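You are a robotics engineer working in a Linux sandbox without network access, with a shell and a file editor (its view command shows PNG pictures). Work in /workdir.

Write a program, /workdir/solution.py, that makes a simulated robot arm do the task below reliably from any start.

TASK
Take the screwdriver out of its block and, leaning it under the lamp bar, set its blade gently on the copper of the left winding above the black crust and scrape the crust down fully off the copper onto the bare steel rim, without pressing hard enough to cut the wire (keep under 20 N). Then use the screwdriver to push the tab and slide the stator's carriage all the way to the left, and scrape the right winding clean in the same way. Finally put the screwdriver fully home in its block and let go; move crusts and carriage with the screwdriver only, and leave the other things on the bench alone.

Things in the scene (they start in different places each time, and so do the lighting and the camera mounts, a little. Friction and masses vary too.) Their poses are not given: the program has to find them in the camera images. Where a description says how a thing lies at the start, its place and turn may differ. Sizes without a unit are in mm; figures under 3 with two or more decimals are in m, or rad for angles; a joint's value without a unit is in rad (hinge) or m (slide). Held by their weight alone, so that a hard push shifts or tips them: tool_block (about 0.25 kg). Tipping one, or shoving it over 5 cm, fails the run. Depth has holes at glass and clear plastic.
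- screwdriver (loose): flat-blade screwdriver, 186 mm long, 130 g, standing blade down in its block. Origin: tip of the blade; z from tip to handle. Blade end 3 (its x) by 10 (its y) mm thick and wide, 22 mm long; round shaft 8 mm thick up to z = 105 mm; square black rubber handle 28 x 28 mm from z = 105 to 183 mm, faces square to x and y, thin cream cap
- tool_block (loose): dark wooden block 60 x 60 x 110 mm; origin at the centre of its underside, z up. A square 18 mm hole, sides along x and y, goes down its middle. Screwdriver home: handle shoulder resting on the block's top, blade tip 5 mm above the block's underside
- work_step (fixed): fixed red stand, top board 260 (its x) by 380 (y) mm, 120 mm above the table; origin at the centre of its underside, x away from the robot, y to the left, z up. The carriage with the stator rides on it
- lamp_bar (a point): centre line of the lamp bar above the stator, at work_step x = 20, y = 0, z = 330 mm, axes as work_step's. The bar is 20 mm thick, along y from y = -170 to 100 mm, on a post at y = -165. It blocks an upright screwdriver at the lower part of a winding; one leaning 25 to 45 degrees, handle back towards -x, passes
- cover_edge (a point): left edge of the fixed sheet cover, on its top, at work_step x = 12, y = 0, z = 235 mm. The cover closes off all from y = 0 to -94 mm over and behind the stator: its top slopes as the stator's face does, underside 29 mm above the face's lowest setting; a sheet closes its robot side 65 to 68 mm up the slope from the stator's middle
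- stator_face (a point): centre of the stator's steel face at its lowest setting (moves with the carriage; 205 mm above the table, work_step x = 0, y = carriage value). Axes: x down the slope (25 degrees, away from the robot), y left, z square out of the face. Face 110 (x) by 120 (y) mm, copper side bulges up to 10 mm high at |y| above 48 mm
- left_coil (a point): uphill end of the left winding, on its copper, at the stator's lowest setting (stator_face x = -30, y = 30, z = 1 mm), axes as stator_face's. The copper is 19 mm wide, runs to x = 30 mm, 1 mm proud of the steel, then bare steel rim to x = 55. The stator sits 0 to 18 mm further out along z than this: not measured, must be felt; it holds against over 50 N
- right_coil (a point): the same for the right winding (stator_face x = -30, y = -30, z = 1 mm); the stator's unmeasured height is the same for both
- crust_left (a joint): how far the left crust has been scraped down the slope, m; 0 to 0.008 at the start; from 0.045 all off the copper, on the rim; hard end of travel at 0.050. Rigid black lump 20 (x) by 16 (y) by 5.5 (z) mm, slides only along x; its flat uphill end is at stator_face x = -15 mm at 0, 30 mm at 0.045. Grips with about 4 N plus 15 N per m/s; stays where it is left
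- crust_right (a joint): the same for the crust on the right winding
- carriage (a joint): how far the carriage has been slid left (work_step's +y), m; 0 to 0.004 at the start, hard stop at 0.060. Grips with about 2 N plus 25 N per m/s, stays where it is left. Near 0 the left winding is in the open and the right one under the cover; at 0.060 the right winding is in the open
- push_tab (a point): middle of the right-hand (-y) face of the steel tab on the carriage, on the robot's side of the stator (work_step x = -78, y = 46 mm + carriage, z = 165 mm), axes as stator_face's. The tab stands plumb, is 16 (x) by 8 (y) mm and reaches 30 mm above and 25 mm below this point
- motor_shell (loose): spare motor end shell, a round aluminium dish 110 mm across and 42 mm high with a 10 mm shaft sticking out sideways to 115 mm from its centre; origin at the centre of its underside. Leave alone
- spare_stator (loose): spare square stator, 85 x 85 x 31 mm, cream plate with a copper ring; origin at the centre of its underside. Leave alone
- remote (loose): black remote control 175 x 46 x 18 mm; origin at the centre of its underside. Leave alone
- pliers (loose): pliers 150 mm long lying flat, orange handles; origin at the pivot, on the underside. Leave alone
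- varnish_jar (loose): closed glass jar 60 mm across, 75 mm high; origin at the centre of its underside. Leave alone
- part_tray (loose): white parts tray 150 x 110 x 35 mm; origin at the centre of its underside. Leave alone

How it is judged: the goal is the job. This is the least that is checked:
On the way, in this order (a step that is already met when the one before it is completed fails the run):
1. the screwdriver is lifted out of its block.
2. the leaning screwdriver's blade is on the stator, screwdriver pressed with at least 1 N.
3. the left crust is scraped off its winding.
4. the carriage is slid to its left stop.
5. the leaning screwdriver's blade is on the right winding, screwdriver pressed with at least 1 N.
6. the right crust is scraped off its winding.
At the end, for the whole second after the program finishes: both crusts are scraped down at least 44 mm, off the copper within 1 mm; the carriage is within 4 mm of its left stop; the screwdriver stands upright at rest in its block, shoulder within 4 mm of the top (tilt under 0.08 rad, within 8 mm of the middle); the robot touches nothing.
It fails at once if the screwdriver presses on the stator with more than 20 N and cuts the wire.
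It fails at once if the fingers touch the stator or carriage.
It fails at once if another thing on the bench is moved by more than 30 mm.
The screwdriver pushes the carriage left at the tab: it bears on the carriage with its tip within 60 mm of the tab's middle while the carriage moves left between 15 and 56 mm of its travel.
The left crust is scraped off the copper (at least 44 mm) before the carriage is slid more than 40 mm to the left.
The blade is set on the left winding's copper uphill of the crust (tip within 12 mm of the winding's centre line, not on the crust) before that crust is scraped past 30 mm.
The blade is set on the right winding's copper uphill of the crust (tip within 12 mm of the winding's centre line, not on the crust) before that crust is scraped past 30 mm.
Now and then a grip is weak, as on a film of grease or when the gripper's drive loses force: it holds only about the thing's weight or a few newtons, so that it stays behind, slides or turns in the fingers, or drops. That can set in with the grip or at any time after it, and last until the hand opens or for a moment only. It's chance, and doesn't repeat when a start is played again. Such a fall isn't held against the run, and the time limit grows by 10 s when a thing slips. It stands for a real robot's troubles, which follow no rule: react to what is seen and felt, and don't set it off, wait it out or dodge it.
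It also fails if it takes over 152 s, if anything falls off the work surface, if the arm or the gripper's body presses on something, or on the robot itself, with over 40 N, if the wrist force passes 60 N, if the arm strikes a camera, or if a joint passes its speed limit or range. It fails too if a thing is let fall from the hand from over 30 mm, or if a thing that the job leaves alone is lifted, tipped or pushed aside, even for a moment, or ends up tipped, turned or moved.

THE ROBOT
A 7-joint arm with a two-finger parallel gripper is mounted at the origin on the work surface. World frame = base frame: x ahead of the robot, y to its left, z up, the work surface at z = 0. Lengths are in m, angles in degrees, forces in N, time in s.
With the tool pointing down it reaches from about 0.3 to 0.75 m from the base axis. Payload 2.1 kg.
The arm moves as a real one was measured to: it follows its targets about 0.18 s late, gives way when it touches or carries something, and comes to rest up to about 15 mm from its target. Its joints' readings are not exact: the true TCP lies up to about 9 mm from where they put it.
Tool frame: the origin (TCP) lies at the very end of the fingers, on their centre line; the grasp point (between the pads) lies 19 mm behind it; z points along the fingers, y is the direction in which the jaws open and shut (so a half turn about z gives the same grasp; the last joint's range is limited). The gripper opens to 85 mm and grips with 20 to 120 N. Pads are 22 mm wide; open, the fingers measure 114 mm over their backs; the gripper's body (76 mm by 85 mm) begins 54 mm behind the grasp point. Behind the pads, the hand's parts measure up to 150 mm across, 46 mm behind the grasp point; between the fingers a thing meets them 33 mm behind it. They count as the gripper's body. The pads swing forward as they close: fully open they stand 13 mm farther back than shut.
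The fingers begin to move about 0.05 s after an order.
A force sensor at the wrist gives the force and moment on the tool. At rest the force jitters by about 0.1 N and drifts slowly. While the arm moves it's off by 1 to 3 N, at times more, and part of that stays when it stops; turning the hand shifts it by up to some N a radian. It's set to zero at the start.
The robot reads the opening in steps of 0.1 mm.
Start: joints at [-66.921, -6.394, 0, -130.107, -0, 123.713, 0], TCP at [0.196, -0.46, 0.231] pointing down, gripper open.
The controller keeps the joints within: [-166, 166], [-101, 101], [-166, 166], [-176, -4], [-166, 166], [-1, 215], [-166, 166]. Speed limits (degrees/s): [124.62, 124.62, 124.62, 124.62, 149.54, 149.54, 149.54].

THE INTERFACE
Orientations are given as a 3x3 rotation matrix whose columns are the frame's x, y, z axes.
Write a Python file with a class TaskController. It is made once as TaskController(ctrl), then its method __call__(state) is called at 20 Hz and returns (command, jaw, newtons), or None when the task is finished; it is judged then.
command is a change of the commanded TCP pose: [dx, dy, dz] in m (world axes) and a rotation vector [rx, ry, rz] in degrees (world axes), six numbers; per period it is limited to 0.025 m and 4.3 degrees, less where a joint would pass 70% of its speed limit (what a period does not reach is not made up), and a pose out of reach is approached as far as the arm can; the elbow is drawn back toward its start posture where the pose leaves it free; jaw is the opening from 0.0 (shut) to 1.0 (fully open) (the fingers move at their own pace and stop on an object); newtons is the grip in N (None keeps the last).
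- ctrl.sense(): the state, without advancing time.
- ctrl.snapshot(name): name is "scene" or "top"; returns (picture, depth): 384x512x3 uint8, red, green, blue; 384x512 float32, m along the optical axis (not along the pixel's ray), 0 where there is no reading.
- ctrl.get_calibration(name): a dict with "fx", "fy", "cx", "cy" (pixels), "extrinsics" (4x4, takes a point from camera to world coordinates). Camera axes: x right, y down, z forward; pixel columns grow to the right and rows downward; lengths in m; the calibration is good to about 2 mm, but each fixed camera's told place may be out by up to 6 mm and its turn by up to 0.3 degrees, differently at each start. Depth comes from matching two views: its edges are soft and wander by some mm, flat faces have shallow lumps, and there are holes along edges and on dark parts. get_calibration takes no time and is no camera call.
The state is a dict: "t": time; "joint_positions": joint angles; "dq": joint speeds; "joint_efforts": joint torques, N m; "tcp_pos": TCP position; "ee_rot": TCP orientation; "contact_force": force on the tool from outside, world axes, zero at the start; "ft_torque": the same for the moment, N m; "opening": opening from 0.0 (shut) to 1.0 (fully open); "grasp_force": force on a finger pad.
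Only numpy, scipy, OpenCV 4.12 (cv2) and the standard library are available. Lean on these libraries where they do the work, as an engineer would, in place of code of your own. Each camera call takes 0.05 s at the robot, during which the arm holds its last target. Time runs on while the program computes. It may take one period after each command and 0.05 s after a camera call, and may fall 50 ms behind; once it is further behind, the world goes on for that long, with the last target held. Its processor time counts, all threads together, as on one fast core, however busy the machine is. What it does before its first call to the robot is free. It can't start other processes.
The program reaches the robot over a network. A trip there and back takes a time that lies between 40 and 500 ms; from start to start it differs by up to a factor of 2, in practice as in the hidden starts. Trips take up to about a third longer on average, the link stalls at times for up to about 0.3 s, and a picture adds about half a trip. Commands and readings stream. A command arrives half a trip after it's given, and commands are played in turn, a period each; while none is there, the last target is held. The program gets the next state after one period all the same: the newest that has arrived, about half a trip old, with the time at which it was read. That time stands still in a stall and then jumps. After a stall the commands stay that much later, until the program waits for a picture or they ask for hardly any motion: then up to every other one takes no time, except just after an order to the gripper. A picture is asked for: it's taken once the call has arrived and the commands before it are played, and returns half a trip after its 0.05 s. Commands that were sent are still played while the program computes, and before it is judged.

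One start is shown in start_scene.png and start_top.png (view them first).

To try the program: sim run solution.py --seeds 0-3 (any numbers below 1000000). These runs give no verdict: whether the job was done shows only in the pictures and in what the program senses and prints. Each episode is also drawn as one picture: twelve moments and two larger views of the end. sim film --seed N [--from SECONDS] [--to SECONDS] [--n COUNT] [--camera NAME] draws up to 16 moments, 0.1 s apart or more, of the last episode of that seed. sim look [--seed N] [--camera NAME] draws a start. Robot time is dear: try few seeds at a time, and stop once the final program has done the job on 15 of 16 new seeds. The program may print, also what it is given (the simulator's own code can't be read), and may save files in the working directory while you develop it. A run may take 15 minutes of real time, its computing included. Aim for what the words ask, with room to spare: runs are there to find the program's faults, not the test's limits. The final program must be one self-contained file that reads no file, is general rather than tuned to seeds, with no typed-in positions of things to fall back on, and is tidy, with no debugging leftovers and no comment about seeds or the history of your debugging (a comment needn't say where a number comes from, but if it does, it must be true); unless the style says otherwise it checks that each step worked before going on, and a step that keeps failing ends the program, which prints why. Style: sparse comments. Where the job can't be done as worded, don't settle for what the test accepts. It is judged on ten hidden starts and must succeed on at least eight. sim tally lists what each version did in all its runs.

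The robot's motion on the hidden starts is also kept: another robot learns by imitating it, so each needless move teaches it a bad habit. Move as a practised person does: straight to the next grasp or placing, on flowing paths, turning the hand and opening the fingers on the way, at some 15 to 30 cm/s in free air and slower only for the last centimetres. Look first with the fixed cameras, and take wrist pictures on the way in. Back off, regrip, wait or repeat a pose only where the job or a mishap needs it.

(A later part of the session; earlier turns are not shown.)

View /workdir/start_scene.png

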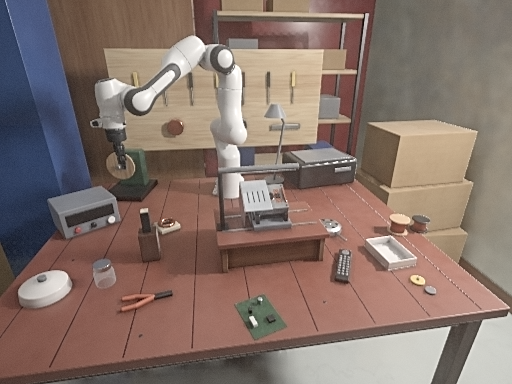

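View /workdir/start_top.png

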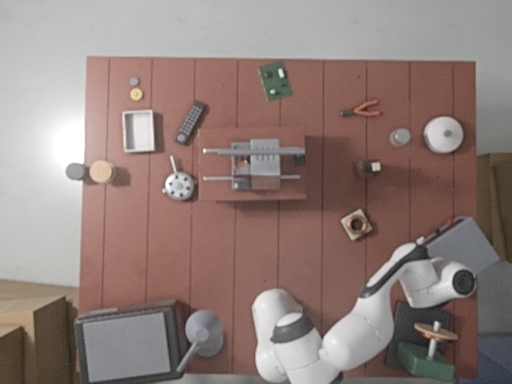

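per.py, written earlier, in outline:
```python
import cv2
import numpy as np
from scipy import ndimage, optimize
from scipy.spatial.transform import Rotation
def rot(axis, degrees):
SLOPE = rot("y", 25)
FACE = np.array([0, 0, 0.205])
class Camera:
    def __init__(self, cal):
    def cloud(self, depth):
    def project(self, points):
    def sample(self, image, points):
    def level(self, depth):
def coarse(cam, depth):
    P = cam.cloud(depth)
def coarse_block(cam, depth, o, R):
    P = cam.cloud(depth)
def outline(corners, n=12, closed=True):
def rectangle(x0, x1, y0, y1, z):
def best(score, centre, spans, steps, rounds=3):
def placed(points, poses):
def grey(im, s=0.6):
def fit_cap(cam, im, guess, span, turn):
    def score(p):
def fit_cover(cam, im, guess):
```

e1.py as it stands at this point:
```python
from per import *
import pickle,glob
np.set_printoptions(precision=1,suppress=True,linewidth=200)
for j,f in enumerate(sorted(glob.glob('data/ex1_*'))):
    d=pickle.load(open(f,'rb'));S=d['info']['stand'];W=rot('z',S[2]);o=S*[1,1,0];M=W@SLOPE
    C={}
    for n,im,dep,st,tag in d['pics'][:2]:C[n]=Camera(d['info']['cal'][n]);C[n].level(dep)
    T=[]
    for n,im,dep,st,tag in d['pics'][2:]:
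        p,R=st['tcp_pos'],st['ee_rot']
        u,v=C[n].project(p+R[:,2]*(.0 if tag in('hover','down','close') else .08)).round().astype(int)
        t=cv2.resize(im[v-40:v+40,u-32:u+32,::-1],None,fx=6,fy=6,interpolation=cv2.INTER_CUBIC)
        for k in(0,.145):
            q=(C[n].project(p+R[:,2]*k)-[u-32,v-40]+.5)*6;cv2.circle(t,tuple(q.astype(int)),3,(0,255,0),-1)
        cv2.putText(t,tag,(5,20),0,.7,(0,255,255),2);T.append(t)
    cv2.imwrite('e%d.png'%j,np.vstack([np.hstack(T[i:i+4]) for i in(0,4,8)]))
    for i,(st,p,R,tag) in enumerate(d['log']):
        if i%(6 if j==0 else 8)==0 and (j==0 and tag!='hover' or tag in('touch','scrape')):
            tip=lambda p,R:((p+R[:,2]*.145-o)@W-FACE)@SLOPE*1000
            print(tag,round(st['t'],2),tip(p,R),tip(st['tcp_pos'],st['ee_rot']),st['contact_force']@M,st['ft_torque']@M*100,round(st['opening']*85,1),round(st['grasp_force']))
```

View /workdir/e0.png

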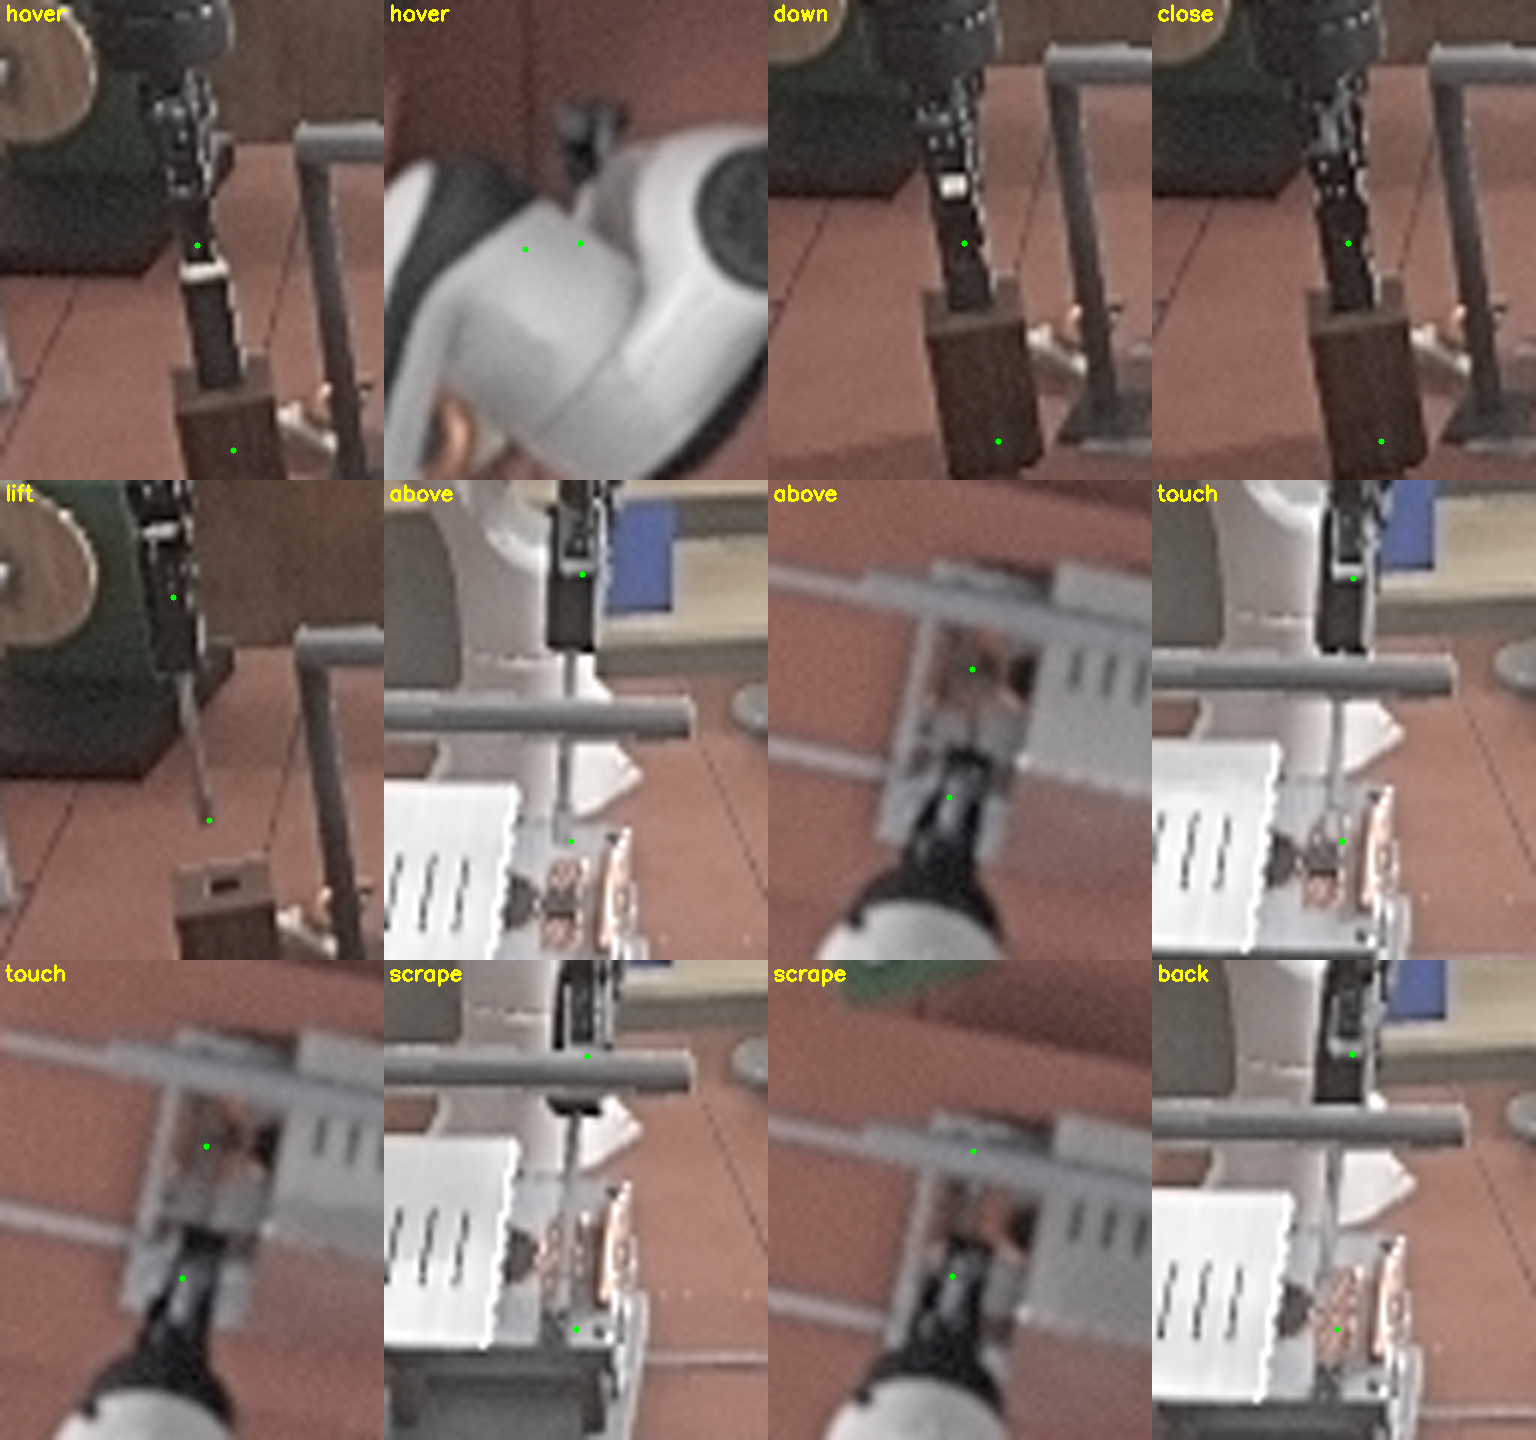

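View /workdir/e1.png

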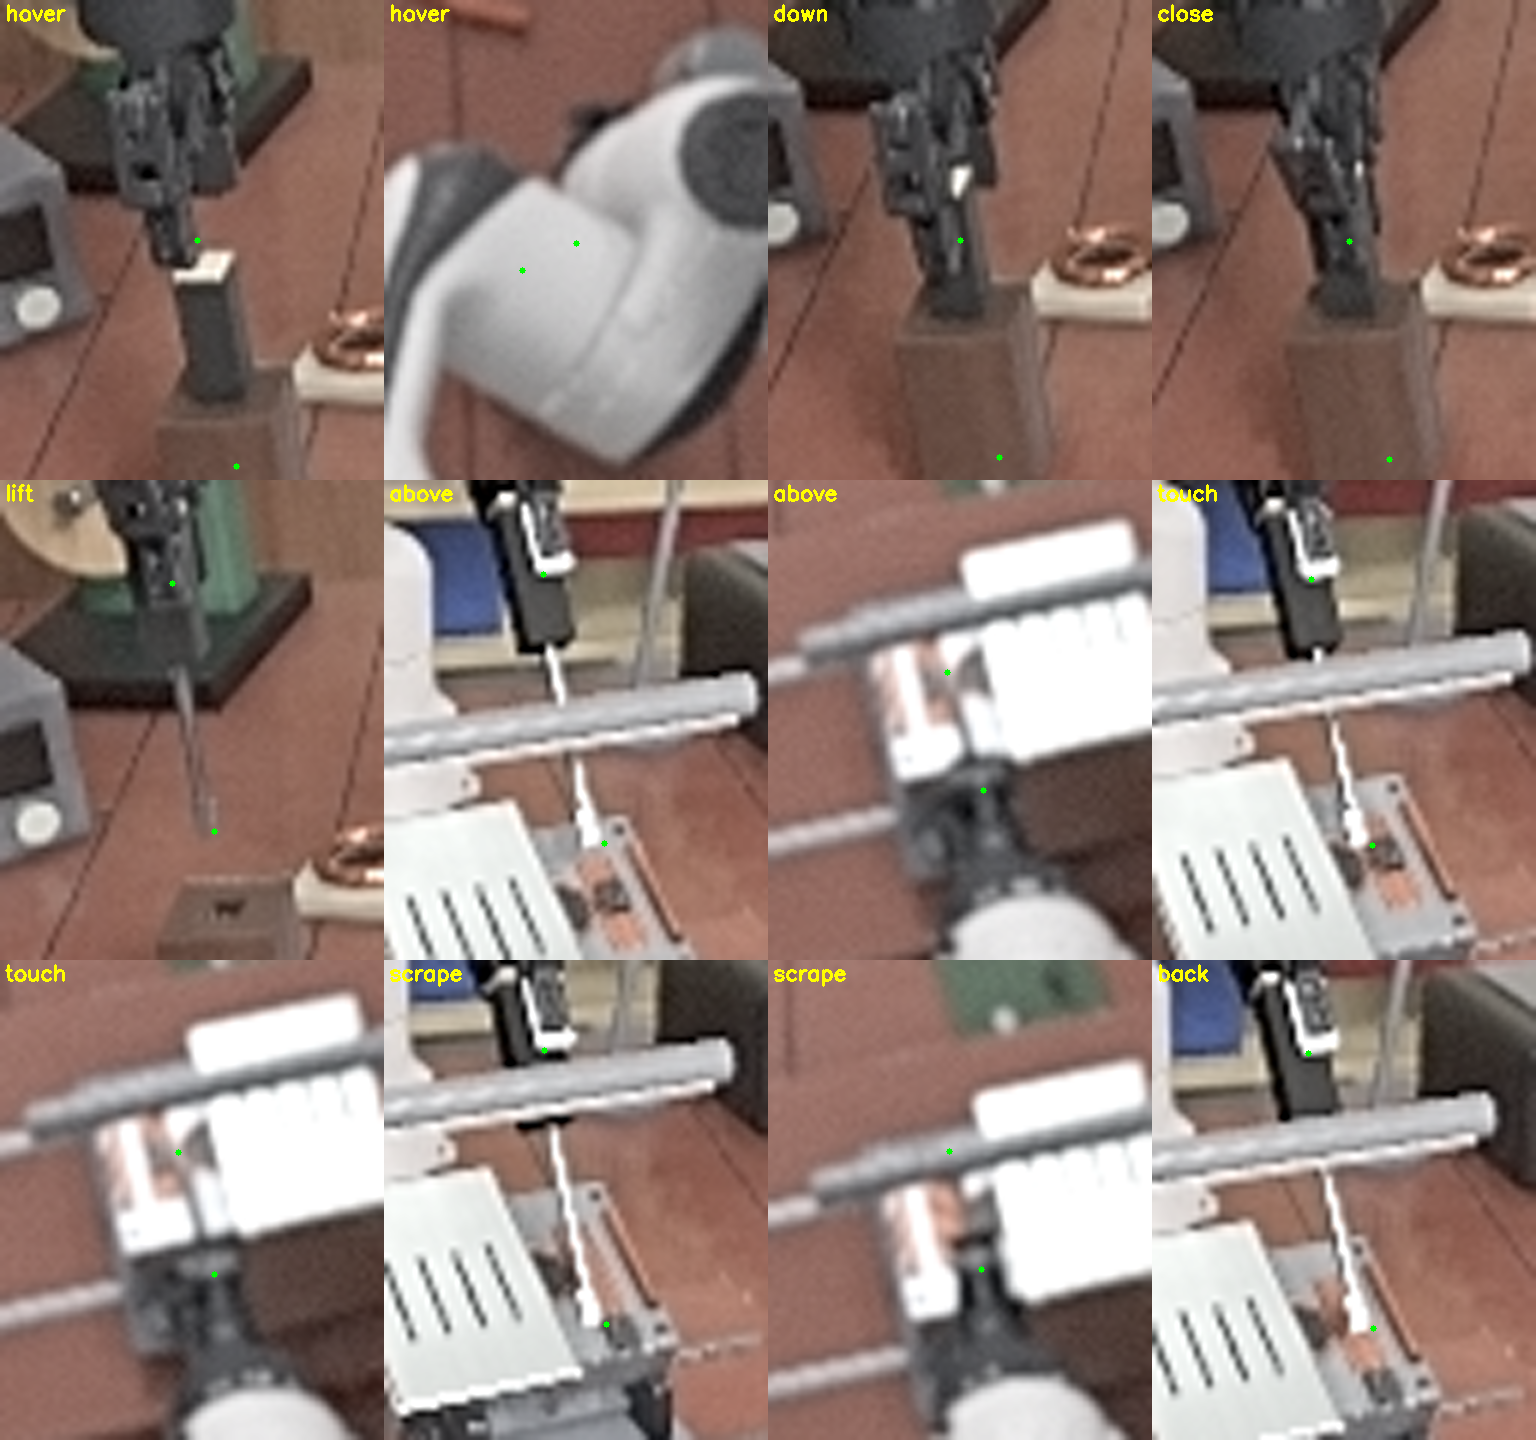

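```bash
cd /workdir; cat > e2.py <<'E'
from per import *
import pickle,glob
np.set_printoptions(precision=1,suppress=True,linewidth=200)
rows=[]
for j,f in enumerate(sorted(glob.glob('data/ex1_*'))):
    d=pickle.load(open(f,'rb'));C={}
    for n,im,dep,st,tag in d['pics'][:2]:C[n]=Camera(d['info']['cal'][n]);C[n].level(dep)
    T=[];c=d['info']['c2'];print('cap scene-top',(c-d['info']['c1'])*1000)
    for n,im,dep,st,tag in d['pics']:
        if n!='scene':continue
        P=C[n].cloud(dep).reshape(-1,3)
        Q=(P-st['tcp_pos'])@st['ee_rot']*1000
        Q=Q[(np.hypot(Q[:,0],Q[:,1])<90)&(Q[:,2]>-260)&(Q[:,2]<150)]
        t=np.zeros((820,260,3),'u1');t[:,130]=80;t[20::100]=80
        for q in Q[abs(Q[:,0])<14]:cv2.circle(t,(int(130+q[1]*2),int(520+q[2]*2)),1,(255,255,255),-1)
        cv2.putText(t,tag,(5,20),0,.7,(0,255,255),2);T.append(t)
        out=[]
        for z0,z1 in((-110,-90),(-130,-110),(-150,-130),(-190,-170),(-210,-190)):
            q=Q[(Q[:,2]>z0)&(Q[:,2]<z1)&(np.hypot(Q[:,0],Q[:,1])<60)][:,:2]
            r=optimize.least_squares(lambda c:np.linalg.norm(q-c,axis=1)-(38 if z0>-160 else 44),[0,0],loss='cauchy',f_scale=3);out.append(r.x)
        B=(P-c*[1,1,0])@rot('z',c[2])*1000
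        fb=B[(abs(B[:,1])<18)&(abs(B[:,2]-65)<30)&(abs(B[:,0]-30)<25)][:,0]
        fh=B[(abs(B[:,1])<8)&(abs(B[:,2]-135)<12)&(abs(B[:,0]-14)<25)][:,0]
        hh=Q[(abs(Q[:,0]-3)<12)&(abs(Q[:,2]-20)<12)&(abs(Q[:,1])<45)][:,1]
        print(tag,*out,'block',np.median(fb).round(1),'handle',np.median(fh).round(1),'inhand',np.median(hh).round(1),len(hh), 'tcp',(st['tcp_pos']-c*[1,1,0])@rot('z',c[2])*1000)
    rows.append(np.hstack(T[1:7]))
cv2.imwrite('a.png',np.vstack(rows))
E
python3 e2.py 2>/dev/null
```

View /workdir/a.png

View /workdir/pics/film_8_0.png

```text
cap scene-top [0.9 1.3 0. ]
 [-23.9 -31.5] [-20.   -9.4] [ 1.2 -0.2] [-2.6  5.6] [2.1 0.6] block 27.0 handle 9.1 inhand 44.4 1 tcp [-250.   -99.7  232.2]
hover [ 21.8 -20.7] [17.6 -6.6] [0.4 3.3] [-0.5  3.6] [0.2 1. ] block 26.2 handle 9.3 inhand -12.2 20 tcp [  0.5  -1.  203.9]
down [-22.  -19.4] [25.6 -5.7] [-3.3  0.7] [1.1 2.5] [1.3 2.1] block 26.7 handle 11.6 inhand -12.1 28 tcp [ -1.    1.1 150.4]
close [-22.9 -10.6] [5.6 2.4] [-5.7 -0.9] [2.5 3.1] [2.5 2.8] block 28.0 handle 10.8 inhand -9.6 37 tcp [ -0.9   0.9 150.6]
lift [ 26.7 -14. ] [3.8 3.4] [-2.2  1.1] [-1.2  1. ] [ 2.6 -0.5] block 26.4 handle nan inhand -6.4 25 tcp [ -0.6  -0.1 300.2]
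above [23.4 -8.3] [7.3 4.5] [-1.9  4.2] [1.4 8.1] [-0.3  2.9] block 27.2 handle nan inhand -6.6 41 tcp [161.2 286.9 369.2]
touch [ 24.3 -14.7] [3.4 4.8] [-1.3  3.4] [3.6 6.9] [1.6 1.9] block 27.8 handle nan inhand -6.1 33 tcp [158.4 291.8 341.4]
scrape [ 22.  -12.7] [9.3 4.1] [1.7 3.8] [1.1 6. ] [-0.8  2.6] block 27.1 handle nan inhand -20.2 22 tcp [203.5 274.9 313.1]
back [ 23.9 -13.1] [6.1 3.7] [-0.9  4.3] [1.8 7.7] [-0.9  3.7] block 27.4 handle nan inhand -8.0 33 tcp [200.5 272.1 343.9]
cap scene-top [ 8.4 -5.1  0. ]
 [-23.1 -25.3] [-14.2  -1.2] [-0.2  3.7] [3.6 5.2] [2.9 1.7] block 26.5 handle 9.1 inhand nan 0 tcp [-344.  -122.8  232.2]
hover [ 21.1 -15.2] [5.1 0.9] [-2.   1.2] [-0.7  2.6] [0.9 0. ] block 27.1 handle 6.8 inhand -12.8 46 tcp [ -4.2  -1.1 203.5]
down [ 22.9 -15.6] [ 8.8 -3.5] [-0.1  1.2] [2.5 2.9] [0.3 0.6] block 26.4 handle 9.2 inhand -13.6 53 tcp [ -5.7   3.3 150.8]
close [ 20.2 -12. ] [ 2.5 -0.1] [-2.4  1.7] [4.1 3.1] [ 2.1 -0.7] block 24.7 handle 6.0 inhand -8.8 54 tcp [ -4.5   3.2 150.9]
lift [ 22.6 -12.6] [ 8.6 -4. ] [1.  0.4] [1.7 2.2] [ 1.  -0.5] block 26.0 handle nan inhand -12.8 52 tcp [ -6.2   2.2 301.6]
above [-21.4  -6.4] [-15.8   2. ] [-4.   5.4] [2.3 6.5] [2.1 3.1] block 25.1 handle nan inhand -7.8 45 tcp [  9.1 394.7 370.7]
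touch [-22.  -17.6] [-11.4   3.5] [-0.6  5.1] [ 2.4 11.4] [2.8 4.9] block 25.5 handle nan inhand -8.8 56 tcp [  7.  391.9 344.3]
scrape [-22.5 -12.5] [-8.4  4.6] [2.1 6.1] [-1.4 13.7] [-0.6  5.2] block 26.5 handle nan inhand -25.1 7 tcp [ 47.3 402.1 323.3]
back [-18.9  -7.6] [-11.6   3.6] [-1.1  6.7] [0.3 8.1] [2.6 4.7] block 25.4 handle nan inhand -8.6 54 tcp [ 43.6 403.8 349.6]
```

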